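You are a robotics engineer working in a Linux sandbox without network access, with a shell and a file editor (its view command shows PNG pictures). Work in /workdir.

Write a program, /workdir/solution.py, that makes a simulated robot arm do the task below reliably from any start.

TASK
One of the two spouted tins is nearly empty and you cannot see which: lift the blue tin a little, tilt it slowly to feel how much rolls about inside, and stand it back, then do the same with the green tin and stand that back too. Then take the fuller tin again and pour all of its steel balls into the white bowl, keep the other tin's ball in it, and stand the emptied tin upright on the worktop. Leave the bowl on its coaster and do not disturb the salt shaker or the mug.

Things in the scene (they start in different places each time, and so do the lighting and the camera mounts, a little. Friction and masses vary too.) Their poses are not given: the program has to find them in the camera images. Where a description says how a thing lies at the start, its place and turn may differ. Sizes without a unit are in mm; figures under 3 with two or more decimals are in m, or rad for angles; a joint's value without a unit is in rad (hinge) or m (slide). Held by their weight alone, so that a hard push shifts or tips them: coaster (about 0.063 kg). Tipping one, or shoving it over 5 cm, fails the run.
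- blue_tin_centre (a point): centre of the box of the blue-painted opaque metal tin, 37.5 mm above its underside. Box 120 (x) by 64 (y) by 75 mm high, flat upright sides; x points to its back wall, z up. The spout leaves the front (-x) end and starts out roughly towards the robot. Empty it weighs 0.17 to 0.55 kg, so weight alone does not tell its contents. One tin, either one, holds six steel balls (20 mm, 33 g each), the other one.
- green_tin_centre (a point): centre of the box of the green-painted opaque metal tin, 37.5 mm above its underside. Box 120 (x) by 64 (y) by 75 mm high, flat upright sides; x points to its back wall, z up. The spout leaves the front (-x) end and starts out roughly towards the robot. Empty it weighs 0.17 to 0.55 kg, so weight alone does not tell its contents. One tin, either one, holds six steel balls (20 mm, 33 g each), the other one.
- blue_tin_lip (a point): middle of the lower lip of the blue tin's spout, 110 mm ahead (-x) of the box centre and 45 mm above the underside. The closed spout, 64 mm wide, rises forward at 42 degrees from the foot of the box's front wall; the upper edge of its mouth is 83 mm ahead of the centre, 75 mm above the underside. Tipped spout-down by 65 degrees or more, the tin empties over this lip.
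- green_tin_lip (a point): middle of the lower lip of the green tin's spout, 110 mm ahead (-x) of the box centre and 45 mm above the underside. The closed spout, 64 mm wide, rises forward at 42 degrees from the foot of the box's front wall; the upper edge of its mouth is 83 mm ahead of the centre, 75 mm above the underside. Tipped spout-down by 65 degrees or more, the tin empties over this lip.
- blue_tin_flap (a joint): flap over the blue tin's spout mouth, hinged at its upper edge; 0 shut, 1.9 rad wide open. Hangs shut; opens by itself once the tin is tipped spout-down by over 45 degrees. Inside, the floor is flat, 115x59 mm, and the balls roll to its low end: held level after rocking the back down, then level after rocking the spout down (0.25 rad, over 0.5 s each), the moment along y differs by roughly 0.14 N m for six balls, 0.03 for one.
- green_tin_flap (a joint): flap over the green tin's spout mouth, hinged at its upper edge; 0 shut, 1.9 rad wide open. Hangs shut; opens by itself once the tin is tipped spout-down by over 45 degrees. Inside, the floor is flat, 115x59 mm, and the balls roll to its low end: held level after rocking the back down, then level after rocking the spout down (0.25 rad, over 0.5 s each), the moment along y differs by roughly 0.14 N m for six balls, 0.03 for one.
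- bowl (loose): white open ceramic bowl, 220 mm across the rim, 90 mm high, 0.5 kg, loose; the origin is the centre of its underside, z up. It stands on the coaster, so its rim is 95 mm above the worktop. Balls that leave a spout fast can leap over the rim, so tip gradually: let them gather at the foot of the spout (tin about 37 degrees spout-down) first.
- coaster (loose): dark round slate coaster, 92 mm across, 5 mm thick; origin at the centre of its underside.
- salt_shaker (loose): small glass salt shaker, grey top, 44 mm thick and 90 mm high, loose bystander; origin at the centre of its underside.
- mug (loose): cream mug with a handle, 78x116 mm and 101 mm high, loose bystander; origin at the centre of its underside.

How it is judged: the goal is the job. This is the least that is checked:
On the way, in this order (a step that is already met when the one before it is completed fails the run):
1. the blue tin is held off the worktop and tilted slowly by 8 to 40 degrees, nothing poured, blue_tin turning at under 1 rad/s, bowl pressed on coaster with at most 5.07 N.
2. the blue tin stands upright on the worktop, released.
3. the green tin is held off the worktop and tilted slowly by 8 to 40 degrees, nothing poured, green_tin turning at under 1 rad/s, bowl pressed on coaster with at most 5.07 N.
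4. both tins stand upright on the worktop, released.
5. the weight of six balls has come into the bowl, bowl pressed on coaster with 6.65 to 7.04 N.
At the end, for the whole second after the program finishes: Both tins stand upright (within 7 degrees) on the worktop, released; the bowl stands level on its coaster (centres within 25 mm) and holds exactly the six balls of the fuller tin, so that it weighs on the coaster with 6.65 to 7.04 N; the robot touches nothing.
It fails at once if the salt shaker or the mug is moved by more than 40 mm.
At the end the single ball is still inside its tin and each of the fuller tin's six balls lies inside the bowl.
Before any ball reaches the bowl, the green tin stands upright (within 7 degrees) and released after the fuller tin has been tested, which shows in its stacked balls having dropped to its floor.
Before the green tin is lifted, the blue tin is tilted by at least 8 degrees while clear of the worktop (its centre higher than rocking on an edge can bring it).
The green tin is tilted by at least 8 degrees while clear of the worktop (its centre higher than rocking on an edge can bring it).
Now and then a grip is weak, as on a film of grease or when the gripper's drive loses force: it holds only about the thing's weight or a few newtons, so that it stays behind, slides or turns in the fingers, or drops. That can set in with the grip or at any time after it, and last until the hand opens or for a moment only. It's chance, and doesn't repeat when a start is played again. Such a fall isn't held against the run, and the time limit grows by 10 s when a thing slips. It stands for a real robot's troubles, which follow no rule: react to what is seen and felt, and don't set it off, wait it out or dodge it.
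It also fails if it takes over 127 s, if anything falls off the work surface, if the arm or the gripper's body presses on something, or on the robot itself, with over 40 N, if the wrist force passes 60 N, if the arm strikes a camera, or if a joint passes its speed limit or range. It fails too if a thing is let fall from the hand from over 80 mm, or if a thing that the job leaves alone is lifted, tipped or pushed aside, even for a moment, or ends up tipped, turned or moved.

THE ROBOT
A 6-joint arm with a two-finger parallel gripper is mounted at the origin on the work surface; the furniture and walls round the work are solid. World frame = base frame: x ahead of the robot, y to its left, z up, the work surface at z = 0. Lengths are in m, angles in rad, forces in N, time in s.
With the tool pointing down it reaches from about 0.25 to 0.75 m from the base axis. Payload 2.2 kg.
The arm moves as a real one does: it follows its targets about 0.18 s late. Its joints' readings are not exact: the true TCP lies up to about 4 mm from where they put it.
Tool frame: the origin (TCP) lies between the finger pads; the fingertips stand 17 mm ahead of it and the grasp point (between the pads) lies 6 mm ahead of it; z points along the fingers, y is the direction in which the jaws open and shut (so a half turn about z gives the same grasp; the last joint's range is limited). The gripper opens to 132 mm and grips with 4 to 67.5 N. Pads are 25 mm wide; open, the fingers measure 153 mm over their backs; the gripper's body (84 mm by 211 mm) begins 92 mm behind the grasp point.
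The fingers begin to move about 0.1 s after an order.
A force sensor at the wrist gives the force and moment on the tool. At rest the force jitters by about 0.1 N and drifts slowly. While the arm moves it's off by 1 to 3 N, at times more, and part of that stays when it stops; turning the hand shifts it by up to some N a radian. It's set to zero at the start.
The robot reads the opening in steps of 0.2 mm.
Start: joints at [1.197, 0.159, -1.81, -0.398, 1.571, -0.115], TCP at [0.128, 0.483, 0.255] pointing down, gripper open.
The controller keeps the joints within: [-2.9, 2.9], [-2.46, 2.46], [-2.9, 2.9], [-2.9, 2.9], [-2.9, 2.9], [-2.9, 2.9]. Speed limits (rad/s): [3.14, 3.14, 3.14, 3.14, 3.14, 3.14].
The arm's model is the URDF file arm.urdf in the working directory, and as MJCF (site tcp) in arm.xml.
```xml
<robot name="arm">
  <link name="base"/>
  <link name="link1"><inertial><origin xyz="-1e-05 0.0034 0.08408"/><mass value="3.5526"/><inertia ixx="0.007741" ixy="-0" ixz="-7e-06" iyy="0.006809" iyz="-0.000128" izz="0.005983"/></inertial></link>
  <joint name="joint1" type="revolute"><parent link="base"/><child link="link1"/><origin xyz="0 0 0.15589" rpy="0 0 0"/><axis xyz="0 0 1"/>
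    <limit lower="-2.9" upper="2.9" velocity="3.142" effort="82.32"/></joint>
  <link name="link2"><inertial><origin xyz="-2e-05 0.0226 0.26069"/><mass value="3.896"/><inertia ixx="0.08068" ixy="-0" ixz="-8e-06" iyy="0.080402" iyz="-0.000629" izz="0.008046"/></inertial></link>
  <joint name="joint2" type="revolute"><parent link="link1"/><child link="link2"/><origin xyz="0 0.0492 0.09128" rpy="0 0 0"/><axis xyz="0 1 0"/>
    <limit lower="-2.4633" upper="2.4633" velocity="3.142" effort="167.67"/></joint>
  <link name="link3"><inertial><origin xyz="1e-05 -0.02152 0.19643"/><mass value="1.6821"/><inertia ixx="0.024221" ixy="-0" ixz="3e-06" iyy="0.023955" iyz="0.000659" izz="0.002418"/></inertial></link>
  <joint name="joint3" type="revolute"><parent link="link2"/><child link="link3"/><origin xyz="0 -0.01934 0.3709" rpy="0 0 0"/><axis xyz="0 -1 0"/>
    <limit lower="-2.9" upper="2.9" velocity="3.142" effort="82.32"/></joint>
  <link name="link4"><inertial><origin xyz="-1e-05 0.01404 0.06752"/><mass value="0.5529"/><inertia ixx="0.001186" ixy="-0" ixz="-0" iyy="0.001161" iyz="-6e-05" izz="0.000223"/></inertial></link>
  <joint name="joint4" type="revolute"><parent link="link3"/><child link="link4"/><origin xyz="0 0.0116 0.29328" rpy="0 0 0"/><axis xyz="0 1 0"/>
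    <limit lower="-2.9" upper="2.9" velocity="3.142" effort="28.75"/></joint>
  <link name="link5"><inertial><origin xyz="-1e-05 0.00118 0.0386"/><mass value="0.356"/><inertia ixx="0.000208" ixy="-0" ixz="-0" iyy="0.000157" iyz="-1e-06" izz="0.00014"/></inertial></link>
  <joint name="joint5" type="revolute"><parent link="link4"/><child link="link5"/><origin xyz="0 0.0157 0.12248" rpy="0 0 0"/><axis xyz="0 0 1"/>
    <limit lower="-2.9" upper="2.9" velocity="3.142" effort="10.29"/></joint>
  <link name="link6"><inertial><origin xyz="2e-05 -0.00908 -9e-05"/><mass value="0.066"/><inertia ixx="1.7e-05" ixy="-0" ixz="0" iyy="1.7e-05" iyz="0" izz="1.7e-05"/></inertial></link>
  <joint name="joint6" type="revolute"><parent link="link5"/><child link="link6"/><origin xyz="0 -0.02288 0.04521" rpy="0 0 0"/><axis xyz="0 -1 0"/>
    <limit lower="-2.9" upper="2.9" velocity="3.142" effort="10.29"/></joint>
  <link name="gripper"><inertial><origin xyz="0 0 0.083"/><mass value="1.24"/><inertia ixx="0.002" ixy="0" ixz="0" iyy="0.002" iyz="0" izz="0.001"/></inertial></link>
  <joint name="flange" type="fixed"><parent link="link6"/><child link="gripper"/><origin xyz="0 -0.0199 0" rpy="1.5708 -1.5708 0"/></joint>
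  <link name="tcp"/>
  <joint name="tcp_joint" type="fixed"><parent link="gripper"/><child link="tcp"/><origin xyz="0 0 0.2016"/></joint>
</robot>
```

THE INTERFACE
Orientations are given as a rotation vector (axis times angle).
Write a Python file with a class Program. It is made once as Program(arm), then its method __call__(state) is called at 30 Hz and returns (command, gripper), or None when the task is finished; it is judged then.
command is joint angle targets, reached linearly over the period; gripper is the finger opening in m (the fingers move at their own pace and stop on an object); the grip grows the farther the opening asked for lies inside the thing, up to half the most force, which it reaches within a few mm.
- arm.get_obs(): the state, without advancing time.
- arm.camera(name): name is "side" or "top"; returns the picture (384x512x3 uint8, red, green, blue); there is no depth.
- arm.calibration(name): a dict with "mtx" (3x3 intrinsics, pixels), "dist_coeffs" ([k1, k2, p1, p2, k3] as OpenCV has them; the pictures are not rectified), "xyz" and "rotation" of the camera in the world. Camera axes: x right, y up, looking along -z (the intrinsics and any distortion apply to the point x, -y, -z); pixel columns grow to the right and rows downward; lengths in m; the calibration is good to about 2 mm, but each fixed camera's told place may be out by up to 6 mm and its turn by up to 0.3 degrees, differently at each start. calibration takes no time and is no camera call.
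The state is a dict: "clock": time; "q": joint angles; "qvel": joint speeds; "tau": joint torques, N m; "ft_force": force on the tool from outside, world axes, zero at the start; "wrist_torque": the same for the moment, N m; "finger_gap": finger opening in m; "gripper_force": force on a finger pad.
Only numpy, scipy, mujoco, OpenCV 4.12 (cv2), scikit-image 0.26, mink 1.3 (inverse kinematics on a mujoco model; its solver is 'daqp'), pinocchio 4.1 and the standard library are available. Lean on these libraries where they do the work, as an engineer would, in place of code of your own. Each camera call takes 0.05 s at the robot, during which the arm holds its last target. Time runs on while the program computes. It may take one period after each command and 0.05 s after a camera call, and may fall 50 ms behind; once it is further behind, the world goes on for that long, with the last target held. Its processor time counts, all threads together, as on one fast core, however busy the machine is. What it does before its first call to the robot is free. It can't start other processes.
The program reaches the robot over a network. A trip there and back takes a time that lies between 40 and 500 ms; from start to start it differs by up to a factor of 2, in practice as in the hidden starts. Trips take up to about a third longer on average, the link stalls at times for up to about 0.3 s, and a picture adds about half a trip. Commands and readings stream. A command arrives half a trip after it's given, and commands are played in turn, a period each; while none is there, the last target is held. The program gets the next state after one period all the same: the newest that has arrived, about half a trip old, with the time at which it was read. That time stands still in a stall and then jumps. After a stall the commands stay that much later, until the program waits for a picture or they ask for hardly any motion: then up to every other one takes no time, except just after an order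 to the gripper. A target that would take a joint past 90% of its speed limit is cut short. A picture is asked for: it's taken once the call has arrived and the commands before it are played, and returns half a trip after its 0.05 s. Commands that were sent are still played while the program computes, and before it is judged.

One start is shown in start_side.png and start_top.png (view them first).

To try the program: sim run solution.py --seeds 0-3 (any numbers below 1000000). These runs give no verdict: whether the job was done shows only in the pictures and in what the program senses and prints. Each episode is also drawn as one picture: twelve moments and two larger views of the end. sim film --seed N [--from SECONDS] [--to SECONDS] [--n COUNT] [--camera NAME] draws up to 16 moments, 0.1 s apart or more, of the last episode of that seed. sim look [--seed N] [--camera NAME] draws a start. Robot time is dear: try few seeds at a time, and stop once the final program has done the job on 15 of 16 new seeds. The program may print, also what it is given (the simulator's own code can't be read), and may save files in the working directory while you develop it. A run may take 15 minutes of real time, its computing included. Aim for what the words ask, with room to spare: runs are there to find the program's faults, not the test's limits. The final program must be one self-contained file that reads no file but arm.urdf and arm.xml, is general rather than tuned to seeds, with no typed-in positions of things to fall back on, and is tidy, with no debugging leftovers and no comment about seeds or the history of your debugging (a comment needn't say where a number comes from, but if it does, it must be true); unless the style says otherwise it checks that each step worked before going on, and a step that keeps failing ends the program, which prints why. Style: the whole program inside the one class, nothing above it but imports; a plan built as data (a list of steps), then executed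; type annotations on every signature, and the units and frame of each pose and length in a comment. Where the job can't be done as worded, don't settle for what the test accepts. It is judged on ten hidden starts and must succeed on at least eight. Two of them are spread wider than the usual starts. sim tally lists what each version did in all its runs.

```bash
cd /workdir; ls -la; cat arm.xml; sim --help; nproc
```

View /workdir/start_side.png

View /workdir/start_top.png

```text
total 616
drwxr-xr-x  3 agent agent   4096 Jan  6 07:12 .
drwxr-xr-x 23 root  root    4096 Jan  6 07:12 ..
-rw-r--r--  1 agent agent   3021 Jan  1  1970 arm.urdf
-rw-r--r--  1 agent agent   2059 Jan  1  1970 arm.xml
drwxr-xr-x  2 agent agent   4096 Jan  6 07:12 pics
-rw-r--r--  1 agent agent 287537 Jan  1  1970 start_side.png
-rw-r--r--  1 agent agent 317087 Jan  1  1970 start_top.png
<mujoco model="arm">
  <compiler angle="radian" eulerseq="XYZ"/>
  <worldbody>
    <body name="link1" pos="0 0 0.15589" euler="0 0 0">
      <joint name="joint1" axis="0 0 1" range="-2.9 2.9" armature="1.7"/>
      <inertial pos="-1e-05 0.0034 0.08408" mass="3.5526" fullinertia="0.007741 0.006809 0.005983 -0 -7e-06 -0.000128"/>
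      <body name="link2" pos="0 0.0492 0.09128" euler="0 0 0">
        <joint name="joint2" axis="0 1 0" range="-2.4633 2.4633" armature="4.17"/>
        <inertial pos="-2e-05 0.0226 0.26069" mass="3.896" fullinertia="0.08068 0.080402 0.008046 -0 -8e-06 -0.000629"/>
        <body name="link3" pos="0 -0.01934 0.3709" euler="0 0 0">
          <joint name="joint3" axis="0 -1 0" range="-2.9 2.9" armature="1.51"/>
          <inertial pos="1e-05 -0.02152 0.19643" mass="1.6821" fullinertia="0.024221 0.023955 0.002418 -0 3e-06 0.000659"/>
          <body name="link4" pos="0 0.0116 0.29328" euler="0 0 0">
            <joint name="joint4" axis="0 1 0" range="-2.9 2.9" armature="0.213"/>
            <inertial pos="-1e-05 0.01404 0.06752" mass="0.5529" fullinertia="0.001186 0.001161 0.000223 -0 -0 -6e-05"/>
            <body name="link5" pos="0 0.0157 0.12248" euler="0 0 0">
              <joint name="joint5" axis="0 0 1" range="-2.9 2.9" armature="0.0499"/>
              <inertial pos="-1e-05 0.00118 0.0386" mass="0.356" fullinertia="0.000208 0.000157 0.00014 -0 -0 -1e-06"/>
              <body name="link6" pos="0 -0.02288 0.04521" euler="0 0 0">
                <joint name="joint6" axis="0 -1 0" range="-2.9 2.9" armature="0.04"/>
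                <inertial pos="2e-05 -0.00908 -9e-05" mass="0.066" fullinertia="1.7e-05 1.7e-05 1.7e-05 -0 0 0"/>
                <body name="gripper" pos="0 -0.0199 0" euler="1.5708 -1.5708 0">
                  <inertial pos="0 0 0.083" mass="1.24" diaginertia="0.002 0.002 0.001"/>
                  <site name="tcp" pos="0 0 0.2016"/>
                </body>
              </body>
            </body>
          </body>
        </body>
      </body>
    </body>
  </worldbody>
</mujoco>usage: sim [-h] {run,look,film,tally} ...

positional arguments:
  {run,look,film,tally}

options:
  -h, --help            show this help message and exit
4
```

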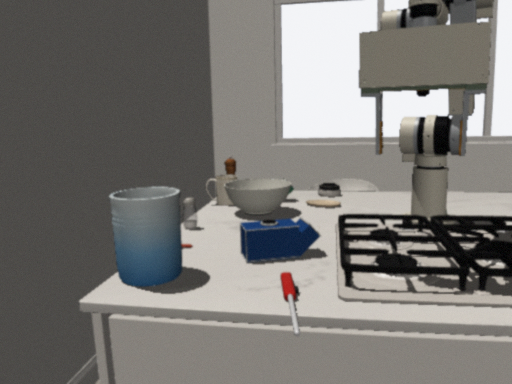

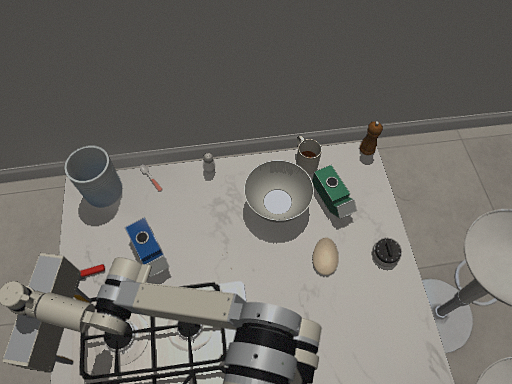

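```bash
cd /workdir; for c in run look film tally; do sim $c --help; done; ls pics; sim tally; for s in 1 2 3 4 5 6; do sim look --seed $s; done; ls pics
```

```text
usage: sim run [-h] [--seeds SEEDS] [--film] program

positional arguments:
  program

options:
  -h, --help     show this help message and exit
  --seeds SEEDS
  --film
usage: sim look [-h] [--seed SEED] [--camera CAMERA]

options:
  -h, --help       show this help message and exit
  --seed SEED
  --camera CAMERA
usage: sim film [-h] [--seed SEED] [--from START] [--to STOP] [--n N]
                [--camera CAMERA]

options:
  -h, --help       show this help message and exit
  --seed SEED
  --from START
  --to STOP
  --n N
  --camera CAMERA
usage: sim tally [-h] [program]

positional arguments:
  program

options:
  -h, --help  show this help message and exit
no runs yet
picture: /workdir/pics/look_1.png
picture: /workdir/pics/look_2.png
picture: /workdir/pics/look_3.png
picture: /workdir/pics/look_4.png
picture: /workdir/pics/look_5.png
picture: /workdir/pics/look_6.png
look_1.png
look_2.png
look_3.png
look_4.png
look_5.png
look_6.png
```

View /workdir/pics/look_1.png

View /workdir/pics/look_2.png

View /workdir/pics/look_3.png

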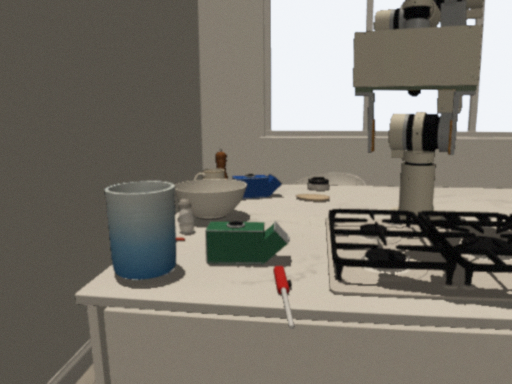

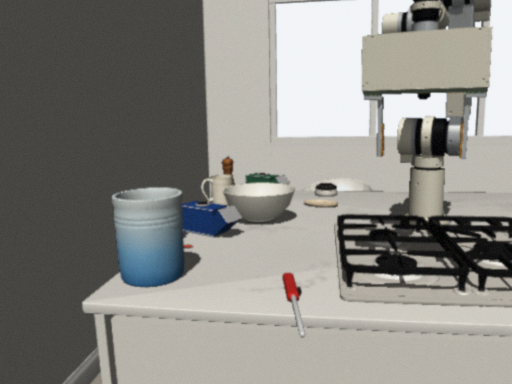

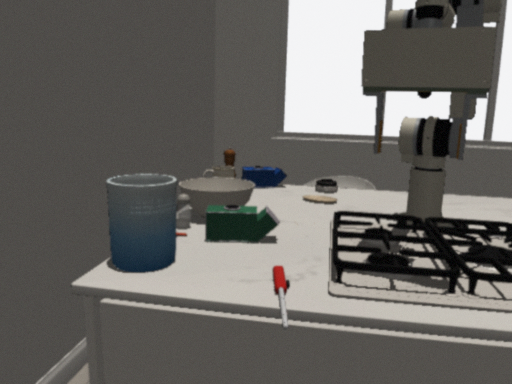

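```bash
cd /workdir; mkdir -p dev; for s in $(seq 1 24); do sim look --seed $s --camera top >/dev/null; cp pics/look_$s*.png dev/ ; done; ls pics dev; python3 -c "
import cv2,numpy as np,glob
ims=[cv2.imread(sorted(glob.glob(f'dev/look_{s}.png')+glob.glob(f'dev/look_{s}_*.png'))[-1]) for s in range(1,25)]
print(ims[0].shape)
for k in range(2):
  cv2.imwrite(f'dev/m{k}.png',np.vstack([np.hstack(ims[k*12+r*3:k*12+r*3+3]) for r in range(4)]))
"
```

```text
dev:
look_1.png
look_10.png
look_11.png
look_12.png
look_13.png
look_14.png
look_15.png
look_16.png
look_17.png
look_18.png
look_19.png
look_2.png
look_20.png
look_21.png
look_22.png
look_23.png
look_24.png
look_3.png
look_4.png
look_5.png
look_6.png
look_7.png
look_8.png
look_9.png

pics:
look_1.png
look_10.png
look_11.png
look_12.png
look_13.png
look_14.png
look_15.png
look_16.png
look_17.png
look_18.png
look_19.png
look_2.png
look_20.png
look_21.png
look_22.png
look_23.png
look_24.png
look_25.png
look_26.png
look_27.png
look_28.png
look_29.png
look_3.png
look_30.png
look_4.png
look_5.png
look_6.png
look_7.png
look_8.png
look_9.png
(384, 512, 3)
```

View /workdir/dev/m0.png

View /workdir/dev/m1.png

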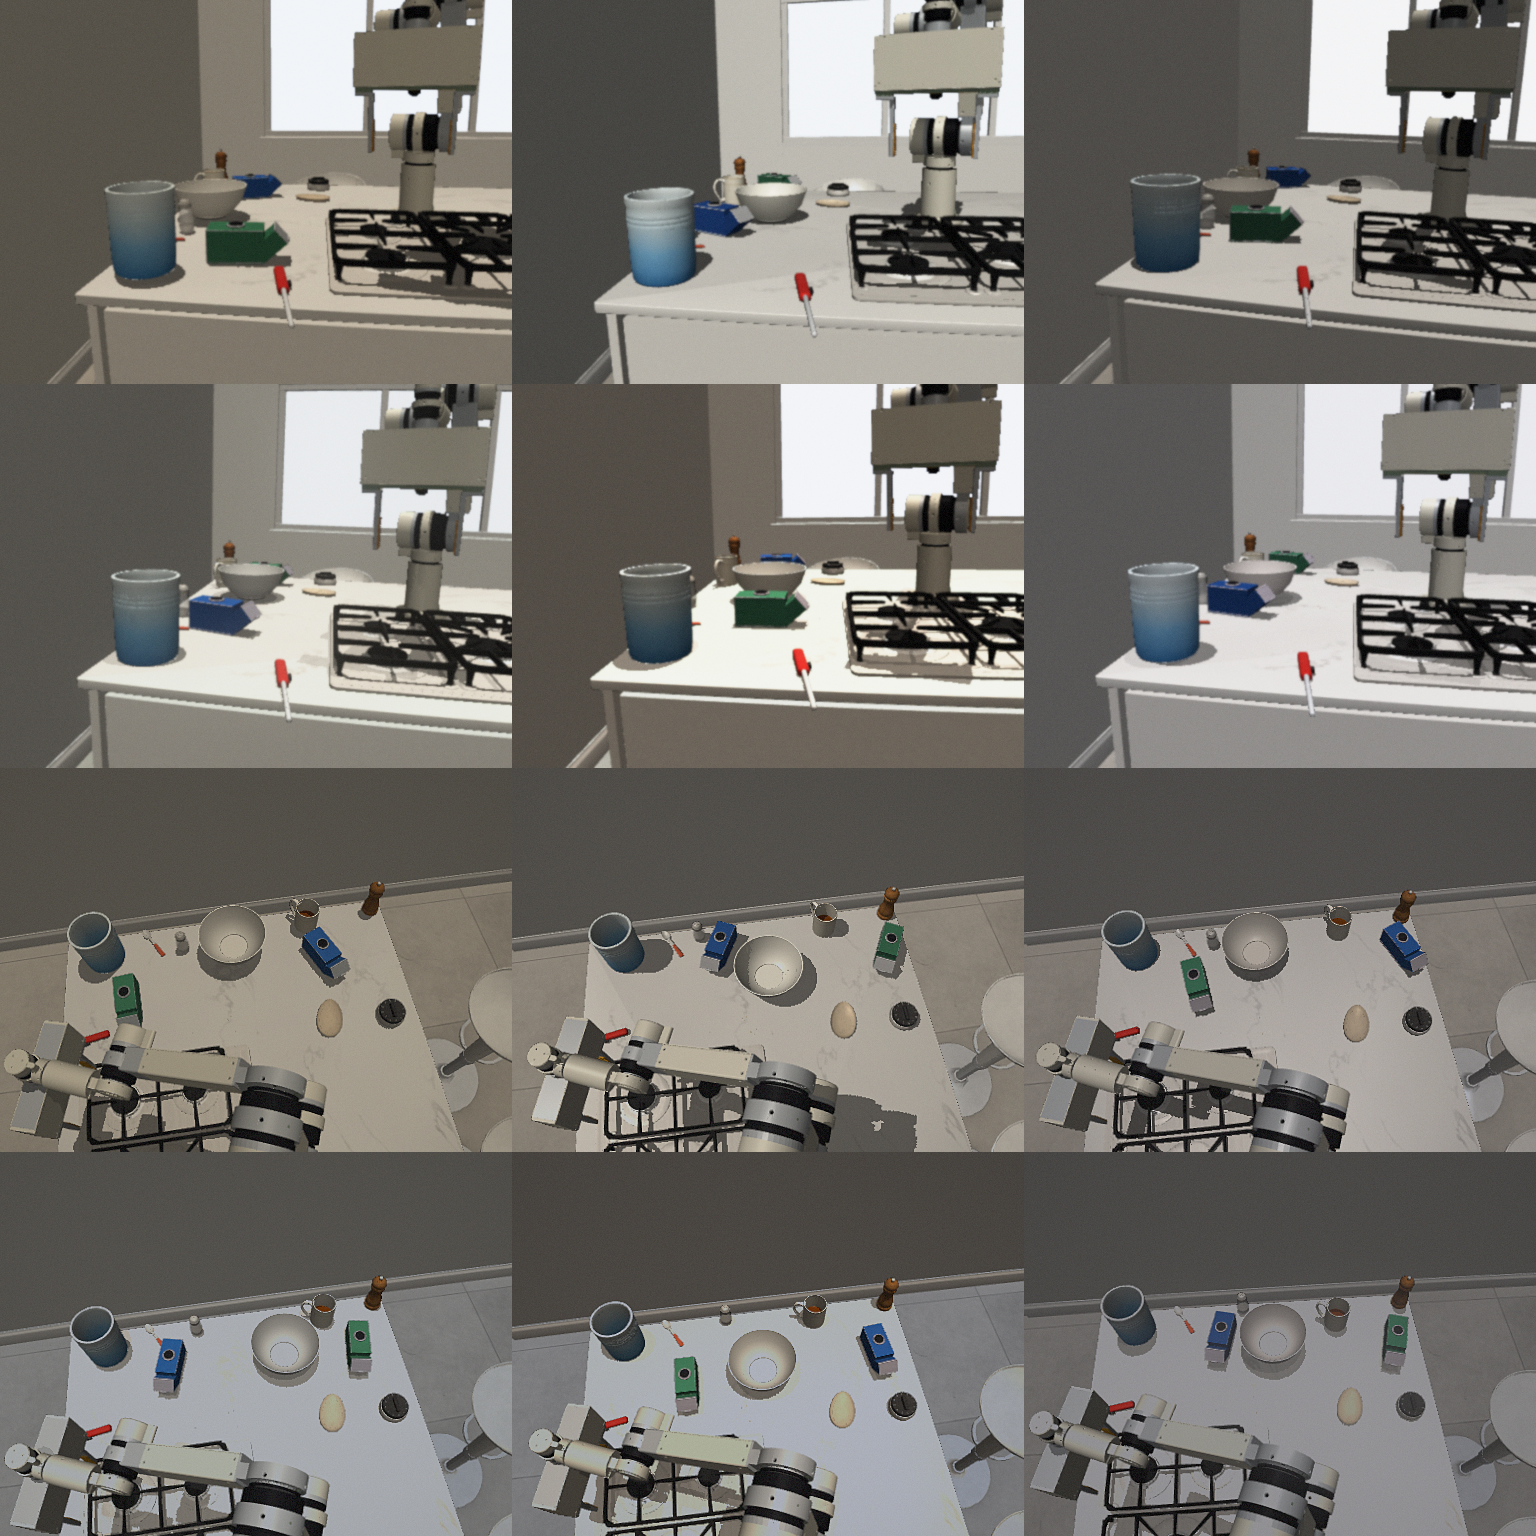

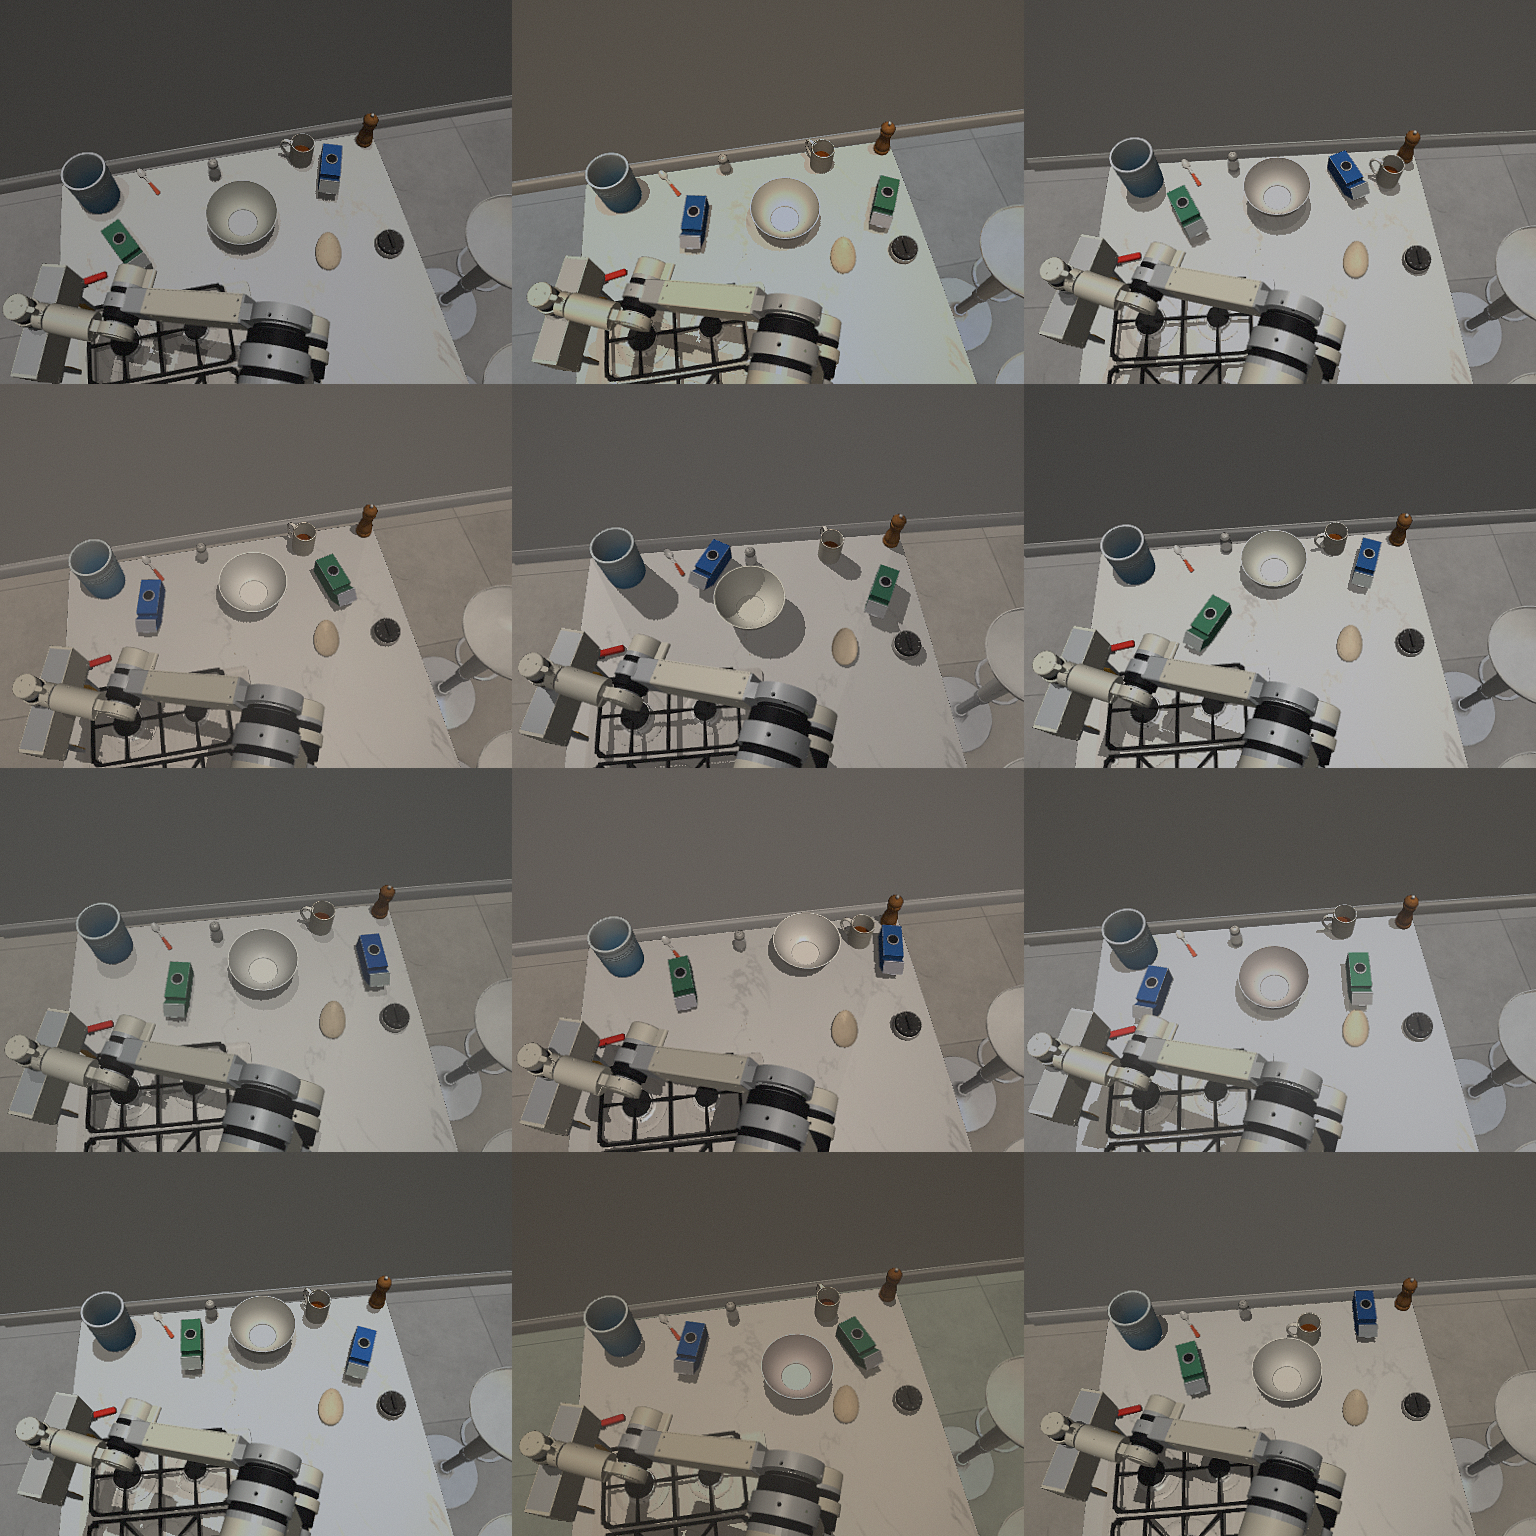

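```bash
cd /workdir; cat > dev/cap.py <<'E'
import numpy as np, pickle, time, os
class Program:
    def __init__(s, arm):
        s.arm=arm; s.g=s.run()
        s.st=arm.get_obs(); print(s.st)
        for n in ('top','side'): print(n, arm.calibration(n))
    def run(s):
        q0=np.array(s.st['q']); out={'cal':{n:s.arm.calibration(n) for n in ('top','side')}}
        out['top0']=s.arm.camera('top'); 
        q1=q0.copy(); q1[0]=1.65; q1[1]=0.05;q1[3]=-0.29-0.0
        log=[]
        for i in range(60):
            u=min(1,(i+1)/30); u=u*u*(3-2*u)
            log.append(s.st)
            yield q0+(q1-q0)*u,0.132
        for n in ('top','side'):
            out[n]=[s.arm.camera(n) for _ in range(2)]
        yield q1,0.132
        log.append(s.st); out['log']=log
        k=0
        while os.path.exists(f'/workdir/dev/cap{k}.pkl'): k+=1
        pickle.dump(out,open(f'/workdir/dev/cap{k}.pkl','wb')); print('saved',k,[round(l['clock'],2) for l in log[::6]],log[-1]['clock'])
    def __call__(s,st):
        s.st=st
        return next(s.g,None)
E
time sim run dev/cap.py --seeds 2-2; ls dev/*.pkl
```

```text
seed 2: ran (5.29 s)
  peaks (forces smoothed over 0.04 s; joint_speed as a share of its limit): {'wrist_N': 1.33, 'joint_speed': 0.21}
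  printed:
    {'clock': 0.0, 'q': array([ 1.19740462,  0.15945699, -1.81064599, -0.39713368,  1.57079588,
           -0.11459624]), 'qvel': array([-0.00140713, -0.00153393,  0.00242736,  0.00110156,  0.00235159,
           -0.00278586]), 'tau': array([ 2.70542368e-02, -1.55352157e+01,  1.18021252e+01, -3.02187919e+00,
           -2.20769567e-04, -2.35296450e-02]), 'ft_force': array([0., 0., 0.]), 'wrist_torque': array([-8.85798456e-05,  8.38290893e-04,  6.32149673e-04]), 'gripper_force': 0.0, 'finger_gap': 0.132288}
    top {'mtx': array([[418.18144555,   0.        , 260.58384046],
           [  0.        , 418.18144555, 198.34496649],
           [  0.        ,   0.        ,   1.        ]]), 'dist_coeffs': array([-0.08504641,  0.        ,  0.        ,  0.        ,  0.        ]), 'xyz': array([-0.13354506,  0.08802429,  1.24703824]), 'rotation': array([ 0.3825801 , -0.41382249, -1.67592836])}
    side {'mtx': array([[430.07119531,   0.        , 252.73232759],
           [  0.        , 430.07119531, 190.21942213],
           [  0.        ,   0.        ,   1.        ]]), 'dist_coeffs': array([-0.05886241,  0.        ,  0.        ,  0.        ,  0.        ]), 'xyz': array([0.30473128, 1.29993173, 0.32615774]), 'rotation': array([ 0.1856303 , -1.92737141, -2.33378518])}
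    saved 0 [0.0, 0.46, 0.65, 0.87, 1.06, 1.26, 1.46, 1.65, 1.86, 2.07, 3.77] 3.775
seed 2 drawn, picture: /workdir/pics/film_1_2.png
1 run
dev/cap0.pkl

real	0m7.863s
user	0m0.021s
sys	0m0.008s
```

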